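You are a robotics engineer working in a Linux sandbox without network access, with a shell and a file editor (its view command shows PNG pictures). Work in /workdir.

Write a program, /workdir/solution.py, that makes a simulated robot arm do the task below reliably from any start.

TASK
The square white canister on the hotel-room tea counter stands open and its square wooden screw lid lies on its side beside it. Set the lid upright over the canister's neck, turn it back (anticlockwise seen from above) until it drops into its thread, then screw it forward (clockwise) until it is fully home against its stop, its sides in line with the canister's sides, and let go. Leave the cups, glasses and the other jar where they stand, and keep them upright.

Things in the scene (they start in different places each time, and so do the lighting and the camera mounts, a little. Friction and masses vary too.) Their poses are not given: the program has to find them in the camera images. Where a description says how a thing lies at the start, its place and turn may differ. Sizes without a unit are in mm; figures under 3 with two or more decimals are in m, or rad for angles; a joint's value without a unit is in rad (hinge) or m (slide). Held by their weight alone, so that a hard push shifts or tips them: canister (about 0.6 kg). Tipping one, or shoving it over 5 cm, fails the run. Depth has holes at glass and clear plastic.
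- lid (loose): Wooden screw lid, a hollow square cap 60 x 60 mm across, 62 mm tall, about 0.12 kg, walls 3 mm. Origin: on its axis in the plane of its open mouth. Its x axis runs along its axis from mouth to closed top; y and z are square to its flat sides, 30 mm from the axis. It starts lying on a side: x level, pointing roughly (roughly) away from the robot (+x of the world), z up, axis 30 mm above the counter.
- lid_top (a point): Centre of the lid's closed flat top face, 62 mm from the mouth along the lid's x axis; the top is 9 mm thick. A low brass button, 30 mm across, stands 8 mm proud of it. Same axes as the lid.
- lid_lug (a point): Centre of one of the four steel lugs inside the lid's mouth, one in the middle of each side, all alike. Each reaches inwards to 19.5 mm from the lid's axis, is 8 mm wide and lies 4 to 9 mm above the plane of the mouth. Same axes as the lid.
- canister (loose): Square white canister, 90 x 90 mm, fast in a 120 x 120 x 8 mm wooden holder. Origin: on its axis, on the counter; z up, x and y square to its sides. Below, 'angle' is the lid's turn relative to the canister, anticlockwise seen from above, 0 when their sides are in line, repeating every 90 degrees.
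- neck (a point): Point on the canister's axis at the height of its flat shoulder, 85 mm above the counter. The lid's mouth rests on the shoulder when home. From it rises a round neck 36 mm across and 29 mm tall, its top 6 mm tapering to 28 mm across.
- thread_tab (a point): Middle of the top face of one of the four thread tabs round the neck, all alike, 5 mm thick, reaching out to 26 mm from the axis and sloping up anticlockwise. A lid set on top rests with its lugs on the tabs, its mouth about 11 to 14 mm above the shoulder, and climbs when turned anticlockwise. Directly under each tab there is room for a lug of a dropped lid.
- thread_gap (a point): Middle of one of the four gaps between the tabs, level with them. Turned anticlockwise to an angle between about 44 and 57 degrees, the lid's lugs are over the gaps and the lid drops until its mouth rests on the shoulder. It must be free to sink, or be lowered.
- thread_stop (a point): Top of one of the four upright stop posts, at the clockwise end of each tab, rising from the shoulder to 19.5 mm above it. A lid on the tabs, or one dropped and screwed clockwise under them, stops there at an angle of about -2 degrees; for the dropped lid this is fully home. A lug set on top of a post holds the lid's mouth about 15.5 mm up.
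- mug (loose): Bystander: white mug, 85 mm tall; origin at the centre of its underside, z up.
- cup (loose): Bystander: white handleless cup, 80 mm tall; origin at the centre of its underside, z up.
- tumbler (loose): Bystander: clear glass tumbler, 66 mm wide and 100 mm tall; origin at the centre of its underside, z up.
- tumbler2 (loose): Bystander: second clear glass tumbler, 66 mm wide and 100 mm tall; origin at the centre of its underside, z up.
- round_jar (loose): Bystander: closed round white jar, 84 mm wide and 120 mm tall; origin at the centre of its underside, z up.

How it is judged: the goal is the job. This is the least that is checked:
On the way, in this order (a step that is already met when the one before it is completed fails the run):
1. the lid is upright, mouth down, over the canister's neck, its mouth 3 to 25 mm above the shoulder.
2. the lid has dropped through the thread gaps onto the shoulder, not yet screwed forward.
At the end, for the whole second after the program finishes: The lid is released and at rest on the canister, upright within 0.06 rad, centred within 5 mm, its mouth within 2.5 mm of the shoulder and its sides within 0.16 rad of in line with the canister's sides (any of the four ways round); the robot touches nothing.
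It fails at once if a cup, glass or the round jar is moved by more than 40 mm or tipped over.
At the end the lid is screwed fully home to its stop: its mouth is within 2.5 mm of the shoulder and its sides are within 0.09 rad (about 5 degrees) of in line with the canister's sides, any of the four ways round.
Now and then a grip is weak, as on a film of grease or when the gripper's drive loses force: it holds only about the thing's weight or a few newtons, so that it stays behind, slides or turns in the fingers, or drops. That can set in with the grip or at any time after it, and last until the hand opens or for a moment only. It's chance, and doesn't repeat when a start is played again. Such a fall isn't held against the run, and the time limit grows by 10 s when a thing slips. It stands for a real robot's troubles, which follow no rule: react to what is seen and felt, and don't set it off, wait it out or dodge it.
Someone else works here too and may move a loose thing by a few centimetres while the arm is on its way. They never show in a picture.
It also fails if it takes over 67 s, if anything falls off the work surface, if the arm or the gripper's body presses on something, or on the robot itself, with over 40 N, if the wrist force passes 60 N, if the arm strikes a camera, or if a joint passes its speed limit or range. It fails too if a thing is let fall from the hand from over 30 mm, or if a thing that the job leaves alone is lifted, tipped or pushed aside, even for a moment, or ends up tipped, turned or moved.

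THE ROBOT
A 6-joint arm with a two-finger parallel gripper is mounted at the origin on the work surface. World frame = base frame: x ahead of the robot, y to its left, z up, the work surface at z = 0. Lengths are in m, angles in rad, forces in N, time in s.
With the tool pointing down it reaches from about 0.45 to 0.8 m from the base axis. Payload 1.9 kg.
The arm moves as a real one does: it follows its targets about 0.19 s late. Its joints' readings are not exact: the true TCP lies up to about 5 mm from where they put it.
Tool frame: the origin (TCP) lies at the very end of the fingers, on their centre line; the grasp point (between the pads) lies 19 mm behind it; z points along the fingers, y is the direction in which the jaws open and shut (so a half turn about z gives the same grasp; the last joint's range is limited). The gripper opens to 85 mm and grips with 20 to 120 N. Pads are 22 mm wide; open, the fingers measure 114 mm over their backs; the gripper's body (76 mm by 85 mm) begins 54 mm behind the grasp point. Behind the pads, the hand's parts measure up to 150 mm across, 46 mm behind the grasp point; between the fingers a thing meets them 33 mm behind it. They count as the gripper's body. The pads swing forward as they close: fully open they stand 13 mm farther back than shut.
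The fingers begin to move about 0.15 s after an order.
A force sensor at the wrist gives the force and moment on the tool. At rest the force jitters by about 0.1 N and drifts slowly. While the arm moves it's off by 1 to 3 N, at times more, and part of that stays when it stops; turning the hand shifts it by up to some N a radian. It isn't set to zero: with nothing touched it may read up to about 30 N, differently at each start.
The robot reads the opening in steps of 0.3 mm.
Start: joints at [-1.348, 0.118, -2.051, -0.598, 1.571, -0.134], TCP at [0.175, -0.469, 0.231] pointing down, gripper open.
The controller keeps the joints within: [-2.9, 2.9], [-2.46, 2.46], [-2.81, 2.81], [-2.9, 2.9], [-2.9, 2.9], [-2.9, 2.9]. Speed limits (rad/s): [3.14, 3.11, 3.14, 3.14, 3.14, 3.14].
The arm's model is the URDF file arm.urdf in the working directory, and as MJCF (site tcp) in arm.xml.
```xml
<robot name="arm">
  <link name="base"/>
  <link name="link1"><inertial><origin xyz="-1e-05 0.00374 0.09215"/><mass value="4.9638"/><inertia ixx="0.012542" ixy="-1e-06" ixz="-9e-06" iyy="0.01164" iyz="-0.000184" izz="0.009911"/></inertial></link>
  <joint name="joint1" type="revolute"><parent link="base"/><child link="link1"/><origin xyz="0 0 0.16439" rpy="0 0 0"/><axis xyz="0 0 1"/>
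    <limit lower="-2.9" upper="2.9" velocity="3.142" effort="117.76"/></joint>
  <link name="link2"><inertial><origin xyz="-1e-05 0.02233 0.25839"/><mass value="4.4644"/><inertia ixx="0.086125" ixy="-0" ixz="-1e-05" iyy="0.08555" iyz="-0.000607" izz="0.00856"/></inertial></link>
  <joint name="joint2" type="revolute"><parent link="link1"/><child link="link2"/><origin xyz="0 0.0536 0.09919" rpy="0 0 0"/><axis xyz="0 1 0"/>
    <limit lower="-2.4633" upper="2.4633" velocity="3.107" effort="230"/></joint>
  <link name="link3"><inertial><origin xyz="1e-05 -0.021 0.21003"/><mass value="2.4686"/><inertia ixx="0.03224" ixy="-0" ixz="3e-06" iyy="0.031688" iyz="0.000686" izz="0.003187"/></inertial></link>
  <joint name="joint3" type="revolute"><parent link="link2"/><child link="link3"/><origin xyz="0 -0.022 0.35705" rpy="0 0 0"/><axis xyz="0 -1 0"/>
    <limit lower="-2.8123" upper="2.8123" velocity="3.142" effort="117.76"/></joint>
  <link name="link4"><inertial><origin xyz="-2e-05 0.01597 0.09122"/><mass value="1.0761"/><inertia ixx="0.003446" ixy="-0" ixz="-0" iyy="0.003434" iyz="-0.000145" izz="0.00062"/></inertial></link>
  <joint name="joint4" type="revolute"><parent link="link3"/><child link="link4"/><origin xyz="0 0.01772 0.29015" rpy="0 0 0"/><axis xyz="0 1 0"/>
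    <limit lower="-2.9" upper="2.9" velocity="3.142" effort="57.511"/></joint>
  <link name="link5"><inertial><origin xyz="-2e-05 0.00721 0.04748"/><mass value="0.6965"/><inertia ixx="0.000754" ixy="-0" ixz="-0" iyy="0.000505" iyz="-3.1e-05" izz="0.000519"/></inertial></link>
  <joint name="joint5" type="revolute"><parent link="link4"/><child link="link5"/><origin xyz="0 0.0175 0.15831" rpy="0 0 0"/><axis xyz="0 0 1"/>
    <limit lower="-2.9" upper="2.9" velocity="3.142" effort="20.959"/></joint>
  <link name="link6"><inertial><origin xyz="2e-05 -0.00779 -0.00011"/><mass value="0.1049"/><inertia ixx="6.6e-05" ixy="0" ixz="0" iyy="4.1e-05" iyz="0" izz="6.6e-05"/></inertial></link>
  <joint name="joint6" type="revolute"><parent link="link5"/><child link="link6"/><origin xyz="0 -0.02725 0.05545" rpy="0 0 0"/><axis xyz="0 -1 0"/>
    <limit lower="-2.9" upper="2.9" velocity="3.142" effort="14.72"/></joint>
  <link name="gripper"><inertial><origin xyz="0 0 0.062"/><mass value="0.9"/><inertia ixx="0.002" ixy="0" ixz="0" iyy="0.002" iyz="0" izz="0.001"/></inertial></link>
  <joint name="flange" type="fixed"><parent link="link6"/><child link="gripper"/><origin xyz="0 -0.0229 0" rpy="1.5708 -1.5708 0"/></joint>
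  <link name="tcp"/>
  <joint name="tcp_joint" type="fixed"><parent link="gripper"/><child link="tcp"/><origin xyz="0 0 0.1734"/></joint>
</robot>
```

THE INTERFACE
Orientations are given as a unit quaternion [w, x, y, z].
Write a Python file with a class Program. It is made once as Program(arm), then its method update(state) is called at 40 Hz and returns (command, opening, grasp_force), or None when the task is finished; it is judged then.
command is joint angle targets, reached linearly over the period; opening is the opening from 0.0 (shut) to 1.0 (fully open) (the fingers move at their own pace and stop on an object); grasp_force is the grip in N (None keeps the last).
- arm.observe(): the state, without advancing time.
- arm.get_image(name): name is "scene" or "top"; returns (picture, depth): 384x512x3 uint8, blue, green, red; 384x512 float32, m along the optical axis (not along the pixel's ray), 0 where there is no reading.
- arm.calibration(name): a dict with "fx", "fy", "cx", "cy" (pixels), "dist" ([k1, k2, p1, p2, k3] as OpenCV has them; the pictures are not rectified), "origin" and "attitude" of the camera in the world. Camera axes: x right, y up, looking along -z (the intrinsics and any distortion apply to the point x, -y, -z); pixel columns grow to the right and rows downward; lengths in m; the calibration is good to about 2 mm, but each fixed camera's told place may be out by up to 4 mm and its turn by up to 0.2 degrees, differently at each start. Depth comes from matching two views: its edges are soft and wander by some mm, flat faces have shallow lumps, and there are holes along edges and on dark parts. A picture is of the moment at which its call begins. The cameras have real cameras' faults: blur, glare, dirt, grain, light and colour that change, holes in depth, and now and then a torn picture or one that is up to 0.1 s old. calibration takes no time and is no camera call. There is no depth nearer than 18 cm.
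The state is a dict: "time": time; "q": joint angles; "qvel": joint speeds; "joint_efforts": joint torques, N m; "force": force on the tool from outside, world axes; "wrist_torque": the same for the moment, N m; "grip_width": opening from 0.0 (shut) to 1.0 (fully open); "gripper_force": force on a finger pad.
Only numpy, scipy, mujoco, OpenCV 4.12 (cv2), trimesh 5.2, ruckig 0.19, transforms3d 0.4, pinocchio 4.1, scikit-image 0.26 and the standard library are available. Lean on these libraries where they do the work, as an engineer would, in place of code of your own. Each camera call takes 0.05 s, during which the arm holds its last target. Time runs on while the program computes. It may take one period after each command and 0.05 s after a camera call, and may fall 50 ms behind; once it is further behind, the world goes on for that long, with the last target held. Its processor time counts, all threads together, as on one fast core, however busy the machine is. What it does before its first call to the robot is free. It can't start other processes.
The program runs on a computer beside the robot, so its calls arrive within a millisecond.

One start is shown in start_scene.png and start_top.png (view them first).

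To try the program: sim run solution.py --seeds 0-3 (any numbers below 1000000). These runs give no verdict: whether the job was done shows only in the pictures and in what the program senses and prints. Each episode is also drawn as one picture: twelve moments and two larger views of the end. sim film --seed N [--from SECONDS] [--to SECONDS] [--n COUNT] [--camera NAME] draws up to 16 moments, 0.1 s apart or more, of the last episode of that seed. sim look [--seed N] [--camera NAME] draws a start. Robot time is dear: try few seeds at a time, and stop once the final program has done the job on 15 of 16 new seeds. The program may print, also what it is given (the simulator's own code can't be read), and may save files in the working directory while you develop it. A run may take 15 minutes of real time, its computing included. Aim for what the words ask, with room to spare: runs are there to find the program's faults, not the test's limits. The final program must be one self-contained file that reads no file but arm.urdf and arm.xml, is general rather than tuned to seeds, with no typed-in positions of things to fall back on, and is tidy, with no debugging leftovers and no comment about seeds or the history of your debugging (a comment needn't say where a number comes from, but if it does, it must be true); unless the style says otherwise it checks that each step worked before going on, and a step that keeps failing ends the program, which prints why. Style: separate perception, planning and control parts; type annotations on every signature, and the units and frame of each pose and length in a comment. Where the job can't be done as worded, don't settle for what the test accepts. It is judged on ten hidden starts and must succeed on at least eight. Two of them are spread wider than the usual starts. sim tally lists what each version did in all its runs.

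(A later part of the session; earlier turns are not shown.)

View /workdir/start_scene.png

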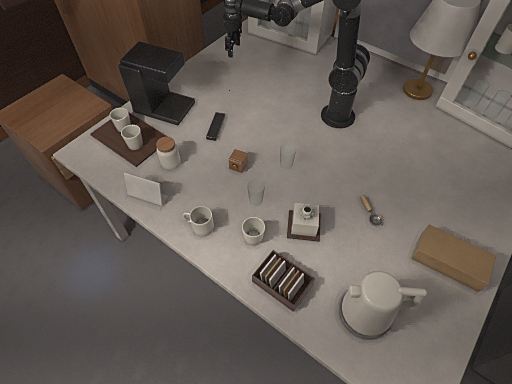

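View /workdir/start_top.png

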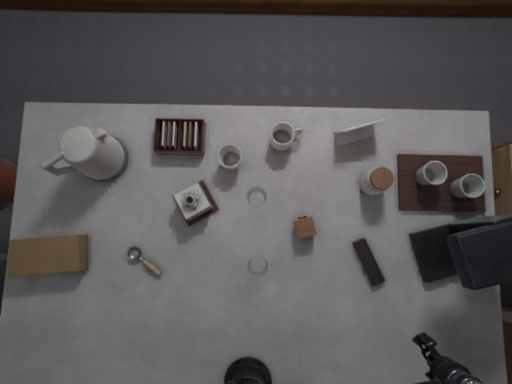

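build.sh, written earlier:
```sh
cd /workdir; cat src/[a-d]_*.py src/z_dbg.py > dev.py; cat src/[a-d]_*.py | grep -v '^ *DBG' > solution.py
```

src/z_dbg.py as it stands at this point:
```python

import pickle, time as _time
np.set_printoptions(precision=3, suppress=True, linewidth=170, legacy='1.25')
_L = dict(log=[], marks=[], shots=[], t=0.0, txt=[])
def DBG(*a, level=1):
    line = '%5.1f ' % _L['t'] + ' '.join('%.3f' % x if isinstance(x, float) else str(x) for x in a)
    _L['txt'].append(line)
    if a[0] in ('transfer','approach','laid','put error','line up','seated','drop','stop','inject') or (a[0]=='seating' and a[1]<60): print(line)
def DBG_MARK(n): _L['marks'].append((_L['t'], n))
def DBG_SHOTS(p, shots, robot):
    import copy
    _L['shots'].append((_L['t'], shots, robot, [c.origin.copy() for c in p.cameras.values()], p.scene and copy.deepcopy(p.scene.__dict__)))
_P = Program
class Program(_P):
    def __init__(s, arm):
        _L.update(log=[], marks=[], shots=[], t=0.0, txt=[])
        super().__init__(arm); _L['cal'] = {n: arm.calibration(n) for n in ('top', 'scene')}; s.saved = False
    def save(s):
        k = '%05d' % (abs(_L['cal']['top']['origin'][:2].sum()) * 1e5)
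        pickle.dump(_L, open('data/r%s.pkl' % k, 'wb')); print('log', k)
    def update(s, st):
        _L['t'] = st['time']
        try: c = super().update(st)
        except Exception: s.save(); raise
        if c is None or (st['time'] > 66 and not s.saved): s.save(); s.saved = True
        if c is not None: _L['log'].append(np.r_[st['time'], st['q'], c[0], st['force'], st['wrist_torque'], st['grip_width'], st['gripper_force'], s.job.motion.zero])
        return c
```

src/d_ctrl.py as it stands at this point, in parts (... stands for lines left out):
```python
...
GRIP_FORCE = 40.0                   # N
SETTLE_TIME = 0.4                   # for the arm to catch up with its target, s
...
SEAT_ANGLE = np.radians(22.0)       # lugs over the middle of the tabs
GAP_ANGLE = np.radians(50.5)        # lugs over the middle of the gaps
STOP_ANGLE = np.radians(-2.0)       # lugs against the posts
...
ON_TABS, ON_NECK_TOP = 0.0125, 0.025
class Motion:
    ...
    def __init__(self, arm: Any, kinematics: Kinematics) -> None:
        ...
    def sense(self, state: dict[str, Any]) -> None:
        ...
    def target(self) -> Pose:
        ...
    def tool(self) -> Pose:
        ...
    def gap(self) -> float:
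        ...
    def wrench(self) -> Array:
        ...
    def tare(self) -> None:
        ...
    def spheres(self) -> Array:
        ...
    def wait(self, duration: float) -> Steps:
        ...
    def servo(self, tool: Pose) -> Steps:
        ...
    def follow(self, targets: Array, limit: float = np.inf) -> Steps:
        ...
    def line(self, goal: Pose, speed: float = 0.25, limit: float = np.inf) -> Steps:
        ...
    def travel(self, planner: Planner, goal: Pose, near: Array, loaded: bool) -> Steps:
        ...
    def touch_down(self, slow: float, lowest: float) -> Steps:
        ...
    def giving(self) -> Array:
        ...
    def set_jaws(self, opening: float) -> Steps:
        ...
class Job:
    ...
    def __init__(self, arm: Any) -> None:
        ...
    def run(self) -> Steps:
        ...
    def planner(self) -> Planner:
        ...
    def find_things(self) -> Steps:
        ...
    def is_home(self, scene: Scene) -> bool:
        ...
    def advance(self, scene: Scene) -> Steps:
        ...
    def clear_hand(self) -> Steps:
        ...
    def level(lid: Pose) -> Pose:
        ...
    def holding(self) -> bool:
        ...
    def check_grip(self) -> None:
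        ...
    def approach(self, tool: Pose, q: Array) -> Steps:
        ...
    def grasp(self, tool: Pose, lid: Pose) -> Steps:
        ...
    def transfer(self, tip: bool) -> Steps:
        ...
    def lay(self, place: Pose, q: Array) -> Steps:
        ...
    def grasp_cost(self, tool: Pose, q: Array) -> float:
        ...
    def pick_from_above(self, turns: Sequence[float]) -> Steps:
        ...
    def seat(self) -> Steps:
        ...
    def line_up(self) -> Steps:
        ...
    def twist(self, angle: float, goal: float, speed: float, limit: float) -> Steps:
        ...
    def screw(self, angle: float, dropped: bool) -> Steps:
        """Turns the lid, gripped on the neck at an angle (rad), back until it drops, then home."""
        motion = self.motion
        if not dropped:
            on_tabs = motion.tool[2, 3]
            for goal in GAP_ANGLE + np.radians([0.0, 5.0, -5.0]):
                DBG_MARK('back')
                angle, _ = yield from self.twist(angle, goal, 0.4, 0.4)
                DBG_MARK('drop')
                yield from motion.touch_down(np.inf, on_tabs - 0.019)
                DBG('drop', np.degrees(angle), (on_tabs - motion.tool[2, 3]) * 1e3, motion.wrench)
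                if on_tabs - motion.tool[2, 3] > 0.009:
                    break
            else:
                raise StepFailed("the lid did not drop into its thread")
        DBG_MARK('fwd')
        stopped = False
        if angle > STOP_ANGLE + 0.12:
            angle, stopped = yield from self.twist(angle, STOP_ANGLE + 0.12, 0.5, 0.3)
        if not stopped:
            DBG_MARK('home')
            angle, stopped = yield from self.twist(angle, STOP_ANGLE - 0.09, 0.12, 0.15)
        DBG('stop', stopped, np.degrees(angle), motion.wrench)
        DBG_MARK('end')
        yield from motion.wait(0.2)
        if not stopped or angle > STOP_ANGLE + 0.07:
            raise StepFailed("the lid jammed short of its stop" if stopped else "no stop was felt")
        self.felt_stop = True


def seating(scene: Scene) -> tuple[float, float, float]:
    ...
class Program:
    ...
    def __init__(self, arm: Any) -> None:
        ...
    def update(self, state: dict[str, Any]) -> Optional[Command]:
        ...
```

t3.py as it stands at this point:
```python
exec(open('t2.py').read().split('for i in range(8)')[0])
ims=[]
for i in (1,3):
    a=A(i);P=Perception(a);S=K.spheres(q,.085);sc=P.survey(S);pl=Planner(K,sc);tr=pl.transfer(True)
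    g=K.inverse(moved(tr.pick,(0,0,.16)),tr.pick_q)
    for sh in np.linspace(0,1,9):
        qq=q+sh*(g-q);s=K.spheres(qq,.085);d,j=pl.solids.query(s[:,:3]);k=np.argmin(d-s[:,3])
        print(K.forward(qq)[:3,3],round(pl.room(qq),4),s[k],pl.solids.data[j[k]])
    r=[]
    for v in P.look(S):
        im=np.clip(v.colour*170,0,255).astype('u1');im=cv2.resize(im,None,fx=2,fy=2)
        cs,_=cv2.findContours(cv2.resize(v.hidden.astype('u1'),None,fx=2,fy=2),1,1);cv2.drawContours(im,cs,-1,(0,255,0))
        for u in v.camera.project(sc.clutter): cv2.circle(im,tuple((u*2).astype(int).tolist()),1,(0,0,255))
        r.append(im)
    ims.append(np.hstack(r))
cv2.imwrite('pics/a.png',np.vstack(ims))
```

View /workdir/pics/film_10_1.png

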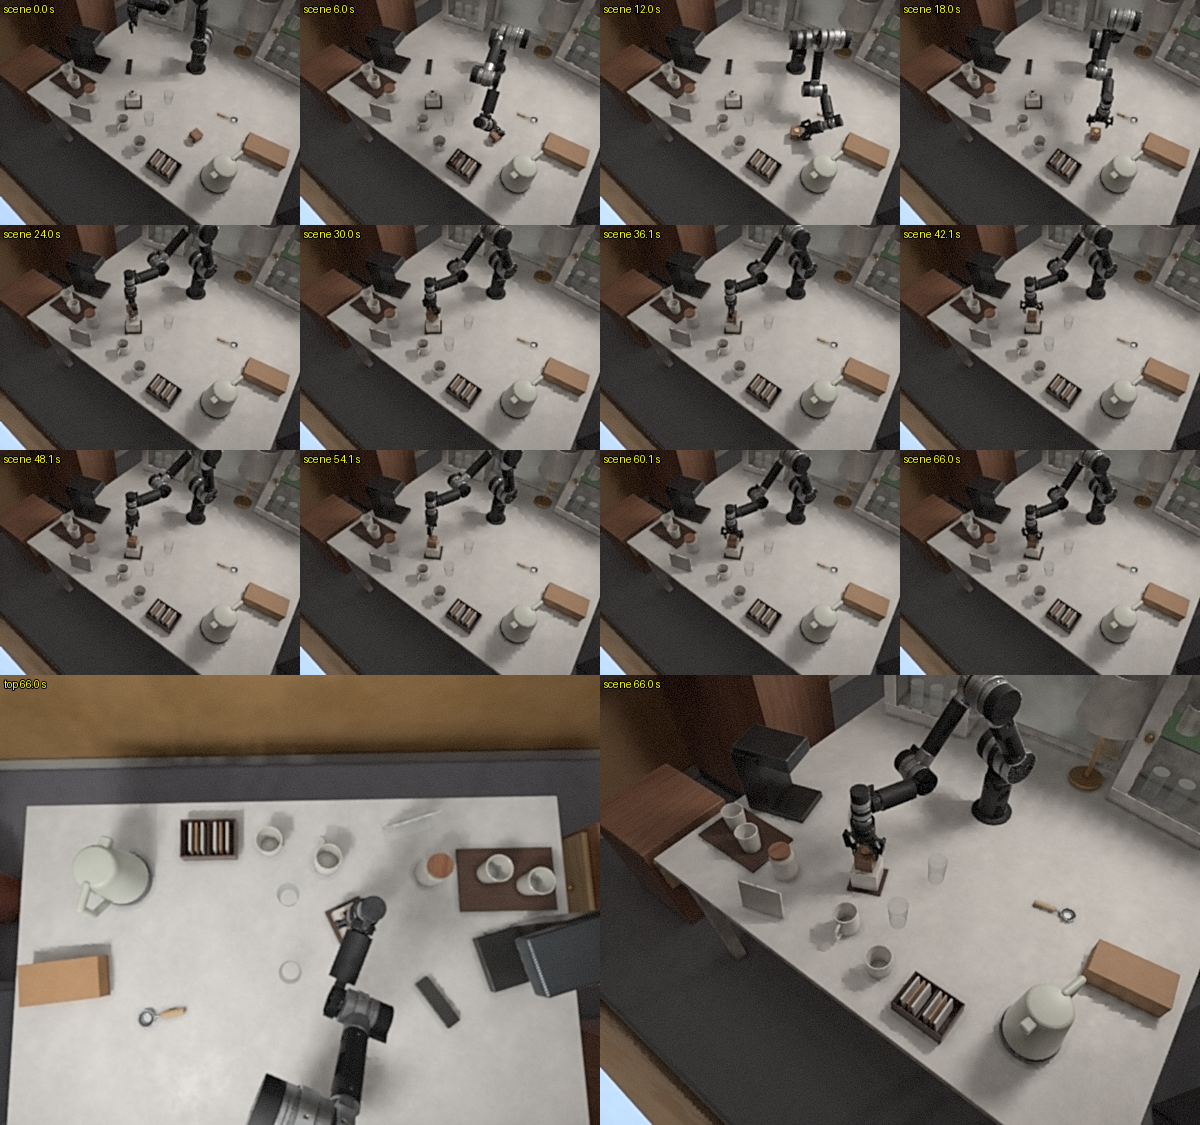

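```bash
cd /workdir; ls -la data/r*; rm data/r*; python3 - <<'E'
s=open('src/z_dbg.py').read()
s=s.replace("    _L['shots'].append((_L['t'], shots,","    med = lambda a, b, c: np.maximum(np.minimum(a, b), np.minimum(np.maximum(a, b), c))\n    shots = [(med(*[x[0] for x in own]), (med(*[x[1] for x in own]) * 1e4).clip(0, 65000).astype('u2')) for own in zip(*shots)]\n    if len(_L['shots']) < 14: _L['shots'].append((_L['t'], shots,")
open('src/z_dbg.py','w').write(s)
s=open('src/d_ctrl.py').read()
s=s.replace("STOP_ANGLE - 0.09, 0.12, 0.15)","STOP_ANGLE - 0.09, 0.12, 0.05)")
open('src/d_ctrl.py','w').write(s)
E
sh build.sh; sed "s/if c is None or (st\['time'\] > 66/if st['time'] > 40: c = None\n        if c is None or (st['time'] > 66/" dev.py > dev40.py; sim run dev40.py --seeds 1-2
cat > plot.py <<'E'
import sys,pickle,numpy as np,cv2,dev
from dev import *
K=Kinematics()
def panel(t,Y,name,marks,W=1700,H=190):
    im=np.full((H,W,3),255,'u1');lo,hi=Y.min(),Y.max()+1e-9
    X=lambda x:((x-t[0])/(t[-1]-t[0])*(W-70)+65);Z=lambda y:H-8-(y-lo)/(hi-lo)*(H-24)
    for v in np.linspace(lo,hi,5): cv2.line(im,(65,int(Z(v))),(W,int(Z(v))),(225,)*3);cv2.putText(im,'%.3g'%v,(2,int(Z(v))+4),0,.42,(0,0,0))
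    for s in range(int(t[0])+1,int(t[-1])+1): cv2.line(im,(int(X(s)),0),(int(X(s)),H),(235,)*3);cv2.putText(im,str(s),(int(X(s)),H-1),0,.35,(0,0,0))
    for s,n in marks:
        if t[0]<s<t[-1]: cv2.line(im,(int(X(s)),0),(int(X(s)),H),(120,)*3);cv2.putText(im,n,(int(X(s)),24),0,.42,(0,0,0))
    for y,c in zip(Y.T,((0,0,255),(0,150,0),(255,0,0))): cv2.polylines(im,[np.c_[X(t),Z(y)].astype('i4')],False,c)
    cv2.putText(im,name,(70,12),0,.5,(0,0,0));return im
L=pickle.load(open(f'data/r{sys.argv[1]}.pkl','rb'));a=np.array(L['log']);a=a[(a[:,0]>float(sys.argv[2]))&(a[:,0]<float(sys.argv[3]))]
t=a[:,0];T=np.array([K.forward(q) for q in a[:,1:7]]);C=np.array([K.forward(q) for q in a[:,7:13]]);w=a[:,13:19]-a[len(a)//2,21:27]
P=[(np.c_[T[:,2,3],C[:,2,3]]*1e3,'z'),((T[:,:2,3]-T[len(T)//2,:2,3])*1e3,'xy'),(np.degrees(np.unwrap([[yaw_of(x),yaw_of(y)] for x,y in zip(T,C)],axis=0)),'yaw'),(w[:,:3],'F'),(w[:,3:5],'Mxy'),(w[:,5:],'Mz'),(a[:,19:21]*[85,1],'grip')]
cv2.imwrite(sys.argv[4] if len(sys.argv)>4 else 'pics/a.png',np.vstack([panel(t,y,n,L['marks']) for y,n in P]))
E
python3 plot.py 46798 23.5 37; python3 plot.py 49493 0 40 pics/b.png
```

View /workdir/pics/a.png

View /workdir/pics/b.png

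```text
-rw-r--r-- 1 agent agent 67108864 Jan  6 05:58 data/r46798.pkl
seed 1: ran (41.84 s, 3.74 s of it while the program computed)
  peaks (forces smoothed over 0.04 s; joint_speed as a share of its limit): {'wrist_N': 9.6, 'joint_speed': 0.51}
  printed:
      0.1 transfer 0.476 lean 40.000 50.000 room 0.040 0.045 [0.542 0.296 0.032] [ 0.28   1.007 -1.049  0.128  1.93   0.464] [ 0.666  0.949 -1.705 -0.897  0.713  1.815]
      4.2 approach 0.195 [-0.439  0.836  0.   ] 0.040 0.040
     12.8 laid True 1.693
     14.6 put error [ 2.011 -0.495 -0.   ]
     18.2 approach 0.102 [-0.003 -0.082  0.   ] 0.053 0.053
     23.3 line up [ 3.998 -0.375 -0.   ] -0.351 bias [3.011 0.42  0.   ] yaw err -1.345
     28.0 seated True 14.142 [-1.918  0.864  6.405  0.19   0.475 -0.001]
     31.9 drop 50.500 13.474 [-0.876  2.413  5.576 -0.054  0.247 -0.018]
     35.3 stop True -4.389 [-0.791 -1.749  0.376  0.029 -0.042  0.055]
     37.1 seating 2.331 2.382 4.275
     39.8 approach 0.189 [-3.191 -0.337 -5.472] 0.025 0.025
    log 46798
seed 2: ran (41.33 s, 4.3 s of it while the program computed)
  peaks (forces smoothed over 0.04 s; joint_speed as a share of its limit): {'wrist_N': 7.71, 'joint_speed': 0.51}; upsets: ['lid was moved 19 mm at 2.3 s']
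  printed:
      0.1 transfer 0.748 lean 30.000 60.000 room 0.041 0.041 [ 0.537 -0.285  0.032] [-0.633  0.896 -1.286 -0.109  1.727  0.275] [-0.284  0.963 -1.686 -0.756  0.555  1.945]
      3.4 approach 0.114 [16.404 -9.404  0.   ] 0.041 0.041
      3.4 transfer 0.762 lean 30.000 60.000 room 0.028 0.041 [ 0.537 -0.285  0.032] [-0.63   0.942 -1.185 -0.055  1.729  0.28 ] [-0.284  0.963 -1.686 -0.756  0.555  1.945]
      6.2 approach 0.114 [0.245 0.292 0.   ] 0.028 0.028
     14.4 laid True 0.164
     16.2 put error [-0.219 -4.433 -0.   ]
     19.8 approach 0.122 [1.145 0.294 0.   ] 0.053 0.053
     25.4 line up [-1.008 -0.343 -0.   ] 0.176 bias [-0.48  -0.855  0.   ] yaw err -2.219
     30.0 seated True 13.665 [-1.104 -0.254  7.207 -0.063  0.227 -0.011]
     33.8 drop 50.500 13.497 [-2.161 -0.089  9.193 -0.001  0.554  0.017]
     36.9 stop True -2.374 [-0.239 -0.123  0.13   0.048  0.085  0.064]
     38.8 seating 2.155 -5.338 -1.790
    log 49493
seed 1 drawn, picture: /workdir/pics/film_12_1.png
seed 2 drawn, picture: /workdir/pics/film_12_2.png
2 run
```

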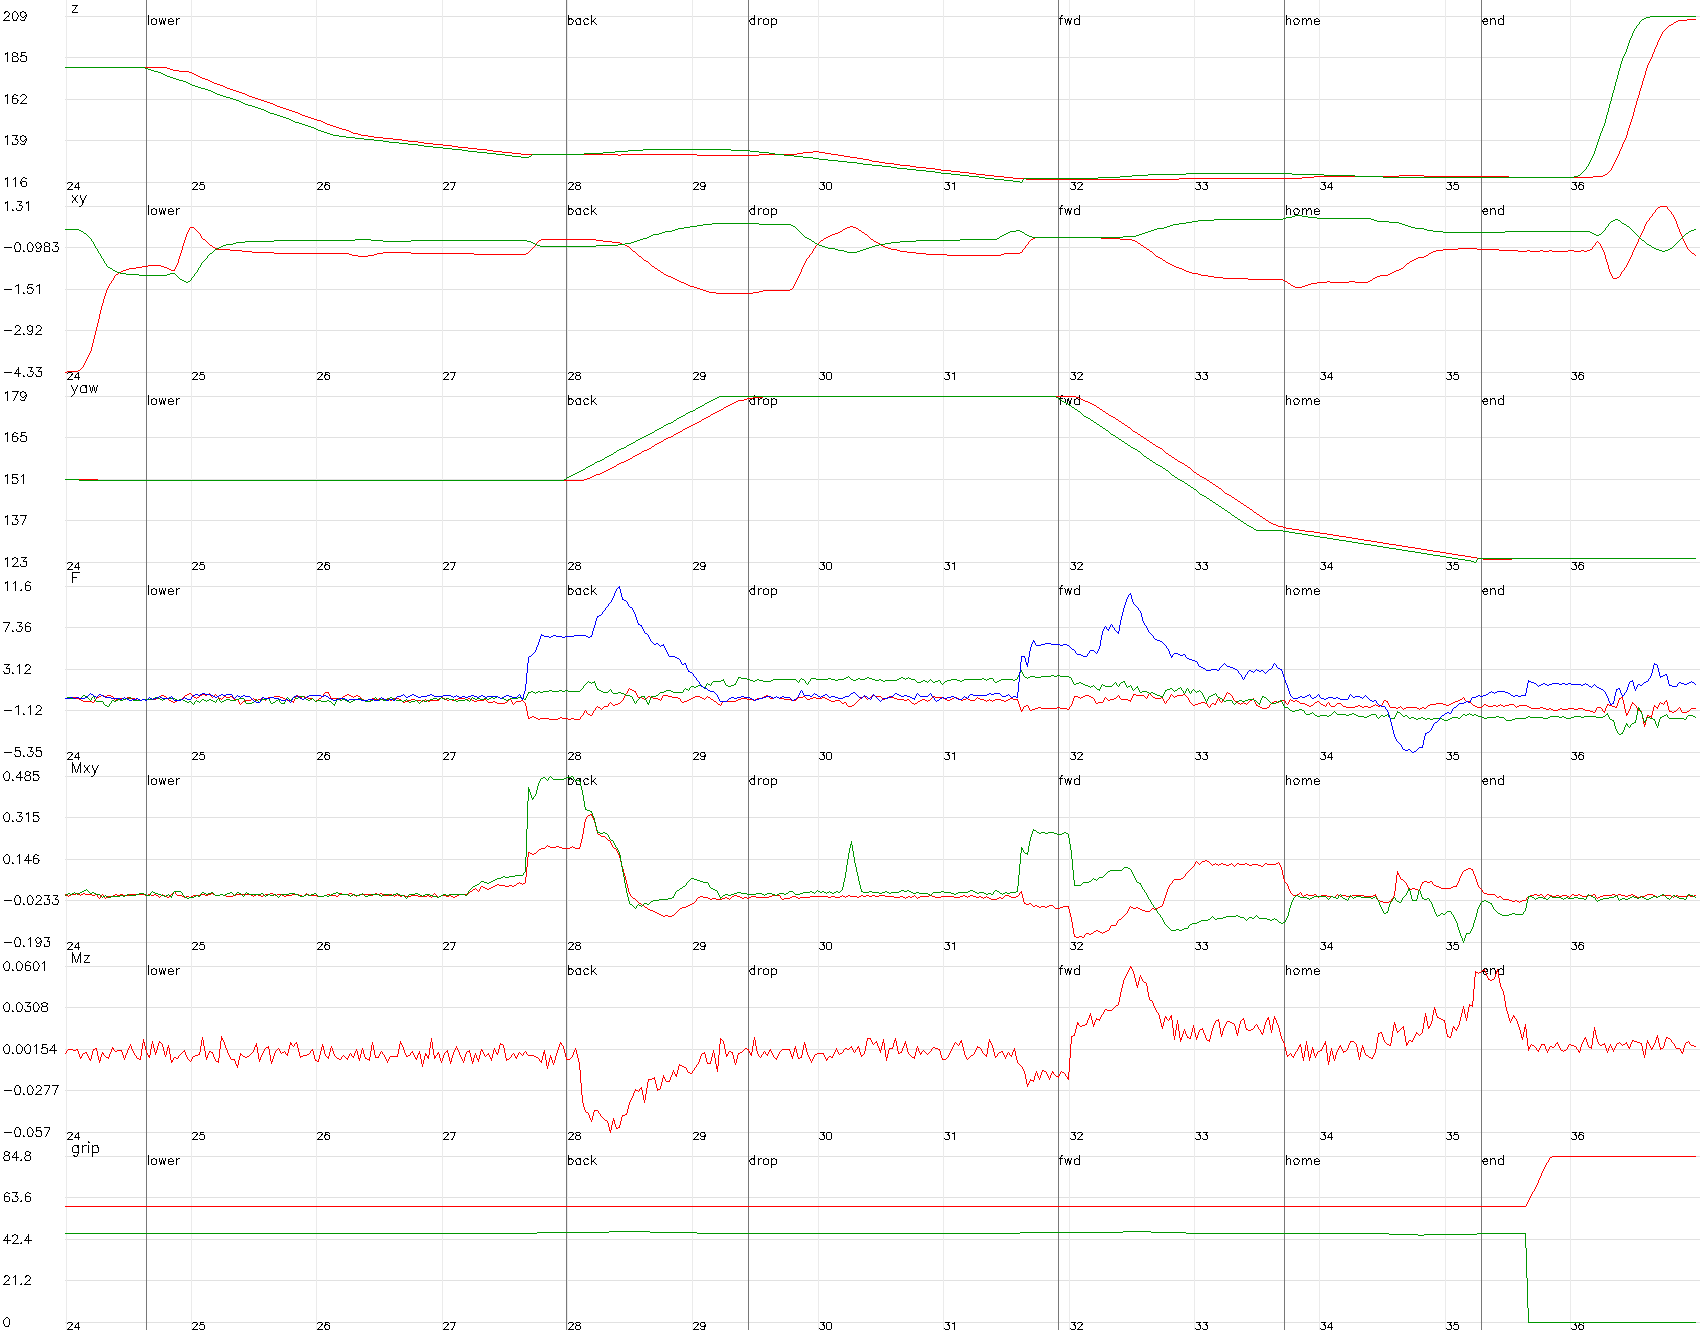

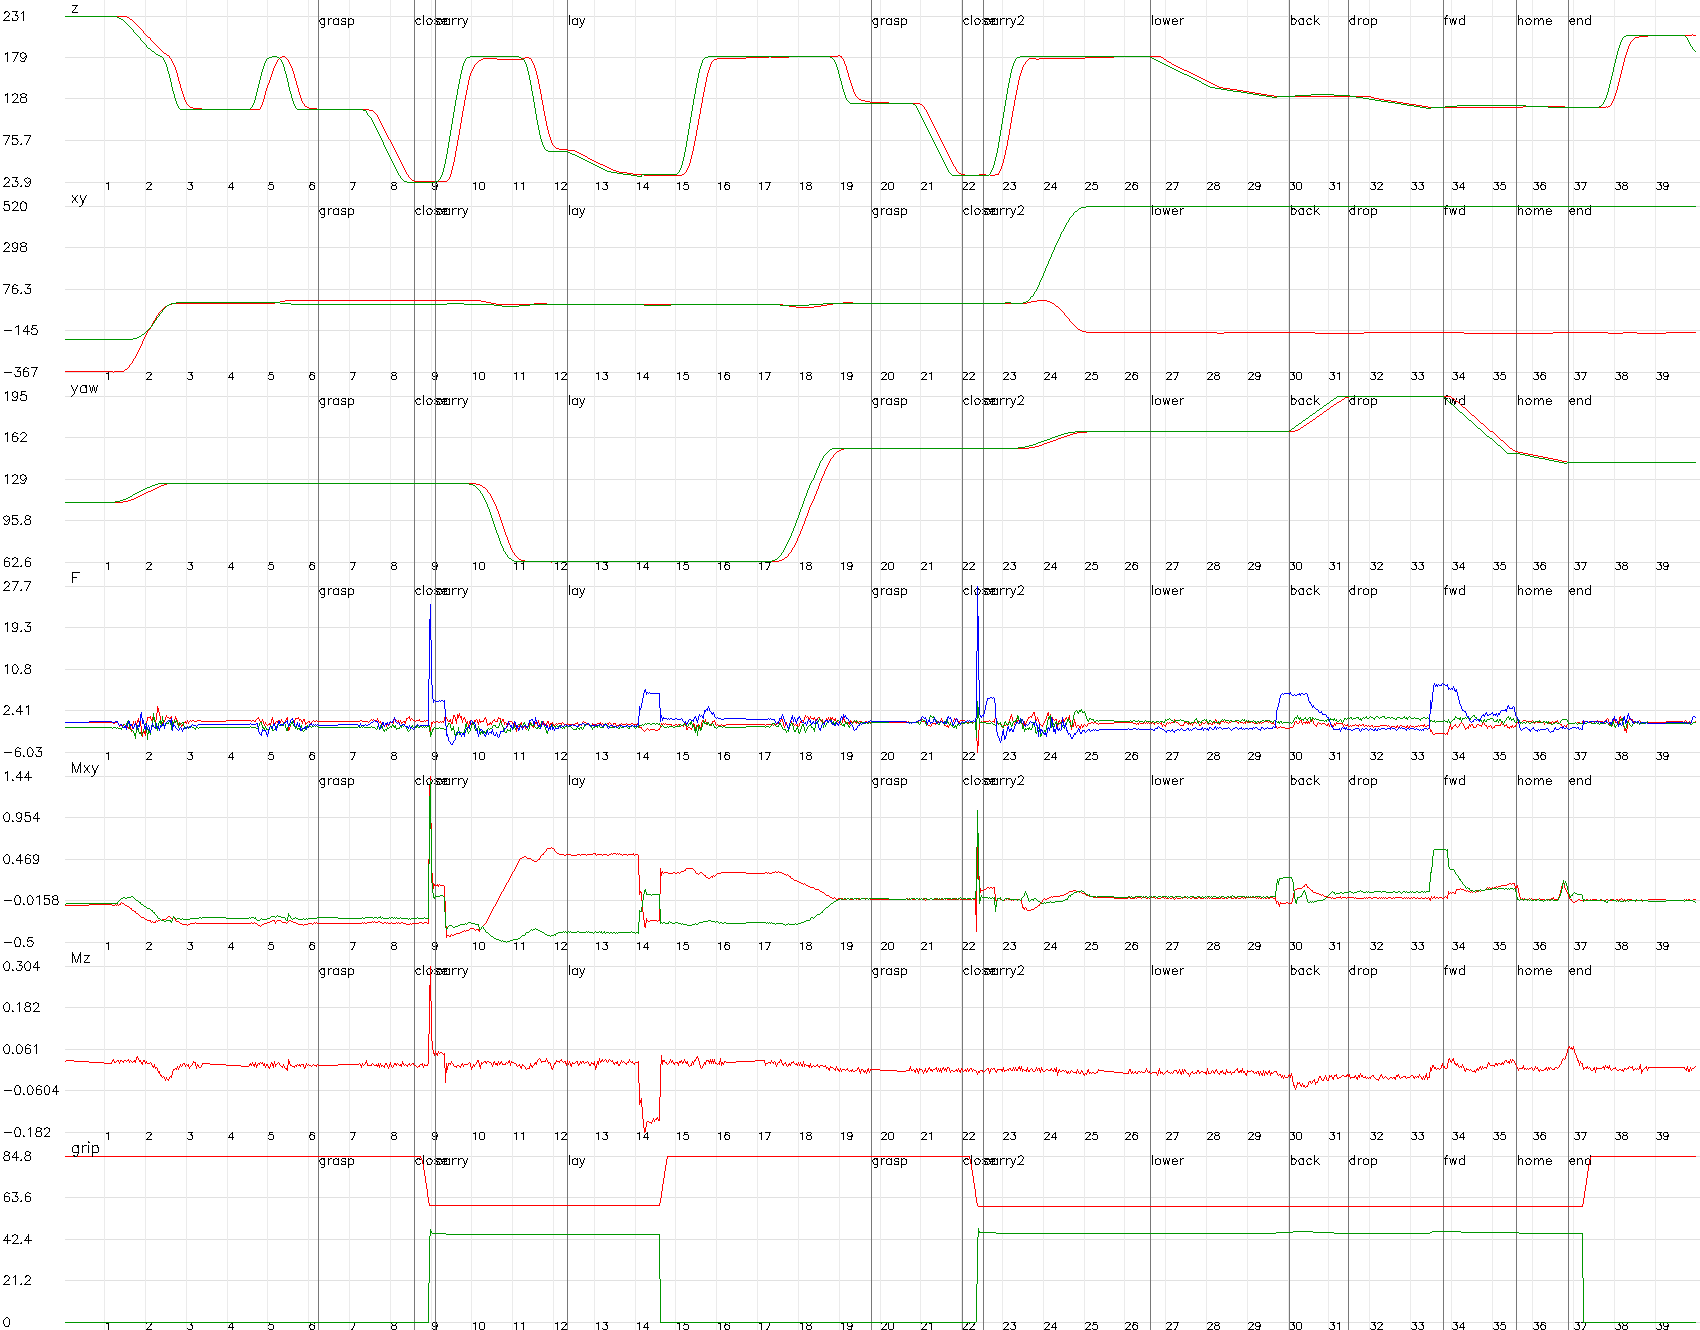

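```bash
cd /workdir; cat > rep.py <<'E'
import sys,pickle,numpy as np,cv2,dev
from dev import *
def load(k): return pickle.load(open(f'data/r{k}.pkl','rb'))
class A:
    def __init__(s,L,i): s.L=L;s.s=L['shots'][i]
    def calibration(s,n): return s.L['cal'][n]
    def get_image(s,n): c,d=s.s[1][n=='scene'];return c,d.astype('f4')/1e4
def perc(L,i):
    P=Perception(A(L,i));t,_,robot,org,sc=L['shots'][i]
    for c,o in zip(P.cameras.values(),org): c.origin=o.copy()
    P.scene=sc and Scene(**sc);return P,robot
def crop(v,c,items,h=36,Z=6):
    u,w=np.maximum(v.camera.project(c).astype(int)-h,0);sl=np.s_[w:w+2*h,u:u+2*h]
    im=cv2.resize(np.clip(v.colour[sl]*170,0,255).astype('u1'),None,fx=Z,fy=Z)
    cv2.drawContours(im,cv2.findContours(cv2.resize(v.hidden[sl].astype('u1'),None,fx=Z,fy=Z,interpolation=0),1,1)[0],-1,(255,0,0))
    for shape,pose in items:
        eye=(v.camera.origin-pose[:3,3])@pose[:3,:3]
        for fc in shape(eye):
            if fc[1]@(eye-fc[0][0])>0 and 'neck' not in fc[2]: cv2.polylines(im,[np.round((v.camera.project(apply(pose,fc[0]))-[u,w]+.5)*Z-.5).astype('i4')],True,(0,255,0))
    return im
if __name__=='__main__':
    cols=[]
    for a in sys.argv[1:]:
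        k,i=a.split(':');L=load(k);i=int(i);P,r=perc(L,i);t=L['shots'][i][0]
        print(*[x for x in L['txt'] if abs(float(x[:5])-t)<.06],sep='\n')
        held=[x for x in L['txt'] if abs(float(x[:5])-t)<.06 and 'held lid' in x];dev._L['txt']=[]
        try:
            if held:
                lg=np.array(L['log']);sc=P.survey_holding(r,Kinematics().forward(lg[np.argmin(abs(lg[:,0]-t)),1:7])@np.linalg.inv(TOP_GRASP))
            else: sc=P.survey(r)
        except StepFailed as e: print(e);sc=P.scene
        print(' now:',*[x for x in dev._L['txt'] if 'way' not in x],seating(sc),sep='\n   ')
        cols.append(np.vstack([crop(v,lid_centre(sc.lid)*[1,1,.65],[(lid_shape,sc.lid),(canister_shape,sc.canister)]) for v in P.look(r)]))
    while len(cols)%4 and len(cols)>4: cols.append(cols[0]*0)
    cv2.imwrite('pics/a.png',np.vstack([np.hstack(cols[i:i+4]) for i in range(0,len(cols),4)]))
E
python3 rep.py 46798:1 46798:2 46798:4 46798:5 49493:1 49493:4 49493:5 49493:6 | grep -v '^   ' | grep -v now
```

View /workdir/pics/a.png

```text
  4.2 can score 0.862
  4.2 lid score 0.091 -0.200
  4.2 lid score 0.000 0.785
  4.2 canister [(0.92, [560.0, -171.4, 0.0], 38.7), (0.84, [559.7, -171.1, 0.0], 38.8)]
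  4.2 way [0, 502] False
  4.2 way [0, 523] False
  4.2 way [0, 438] True
  4.2 way [0, 551] False
  4.2 way [0, 503] False
  4.2 way [0, 523] False
  4.2 lid [(0.0, [518.3, 317.0, 30.0], -16.9), (0.78, [518.2, 319.2, 30.0], -16.8)]
  4.2 glass [0.9  0.88]
  4.2 approach 0.195 [-0.439  0.836  0.   ] 0.040 0.040
 14.6 can score 0.865
 14.6 lid score 0.091 -0.200
 14.6 lid score 0.000 0.807
 14.6 canister [(0.9, [559.8, -171.1, 0.0], 38.7), (0.81, [559.7, -171.3, 0.0], 38.7)]
 14.6 way [203, 320] True
 14.6 way [213, 417] False
 14.6 way [223, 411] False
 14.6 way [222, 396] False
 14.6 way [227, 403] False
 14.6 way [218, 418] False
 14.6 lid [(0.78, [537.3, 299.7, 0.0], 30.4), (0.8, [538.7, 301.3, 0.0], 28.6)]
 14.6 glass [0.91 0.86]
 14.6 put error [ 2.011 -0.495 -0.   ]
 14.6 seating 472.196 -85.000 -9.192
 14.6 route 0 0 0.144 inf
 23.3 held lid [(0.63, [556.6, -170.5, 148.1], -30.4)]
 23.3 can score 0.701
 23.3 canister [(0.84, [560.6, -170.9, 0.0], 38.6)]
 23.3 glass [0.89 0.87]
 23.3 line up [ 3.998 -0.375 -0.   ] -0.351 bias [3.011 0.42  0.   ] yaw err -1.345
 37.1 can score 0.577
 37.1 lid score 0.091 0.797
 37.1 canister [(0.96, [560.3, -171.9, 0.0], 36.0), (0.85, [561.0, -171.7, 0.0], 36.5)]
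 37.1 lid [(0.93, [563.5, -172.1, 91.0], 40.5), (0.85, [564.5, -167.2, 91.0], 33.7)]
 37.1 glass [0.91 0.86]
 37.1 seating 2.331 2.382 4.275
 37.1 route 0 0 0.084 inf
  3.4 can score 0.915
  3.4 lid score 0.091 -0.164
  3.4 lid score 0.000 0.858
  3.4 canister [(0.85, [383.9, 243.2, 0.0], 54.6), (0.84, [384.1, 243.1, 0.0], 54.8)]
  3.4 way [68, 194] False
  3.4 way [69, 197] False
  3.4 way [68, 197] False
  3.4 way [70, 191] False
  3.4 way [71, 189] False
  3.4 way [65, 166] True
  3.4 lid [(0.89, [539.5, -256.2, 30.0], -55.0), (0.91, [539.4, -252.7, 30.0], -53.9)]
  3.4 glass [0.89 0.86]
  3.4 approach 0.114 [16.404 -9.404  0.   ] 0.041 0.041
  3.4 transfer 0.762 lean 30.000 60.000 room 0.028 0.041 [ 0.537 -0.285  0.032] [-0.63   0.942 -1.185 -0.055  1.729  0.28 ] [-0.284  0.963 -1.686 -0.756  0.555  1.945]
  3.4 route 0 0 0.144 inf
 19.8 can score 0.912
 19.8 lid score 0.091 -0.164
 19.8 lid score 0.000 0.770
 19.8 canister [(0.85, [384.0, 243.2, 0.0], 54.6), (0.83, [384.2, 243.1, 0.0], 54.8)]
 19.8 way [22, 213] True
 19.8 way [24, 244] False
 19.8 way [26, 238] False
 19.8 way [26, 219] False
 19.8 way [25, 231] False
 19.8 way [26, 231] False
 19.8 lid [(0.94, [540.5, -276.5, 0.0], 62.8), (0.87, [542.2, -274.1, 0.0], 62.7)]
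 19.8 glass [0.9  0.86]
 19.8 approach 0.122 [1.145 0.294 0.   ] 0.053 0.053
 25.4 held lid [(0.74, [385.0, 243.3, 147.7], 74.4)]
 25.4 can score 0.751
 25.4 canister [(0.85, [384.0, 243.0, 0.0], 54.8)]
 25.4 glass [0.88 0.88]
 25.4 line up [-1.008 -0.343 -0.   ] 0.176 bias [-0.48  -0.855  0.   ] yaw err -2.219
 38.8 can score 0.630
 38.8 lid score 0.091 0.868
 38.8 canister [(0.84, [385.1, 241.9, 0.0], 54.3), (0.87, [384.1, 242.7, 0.0], 54.1)]
 38.8 lid [(0.74, [383.2, 240.7, 91.0], 53.3), (0.77, [391.5, 244.6, 91.0], 51.5)]
 38.8 glass [0.89 0.88]
 38.8 seating 2.155 -5.338 -1.790
 38.8 route 0 0 0.078 inf
```

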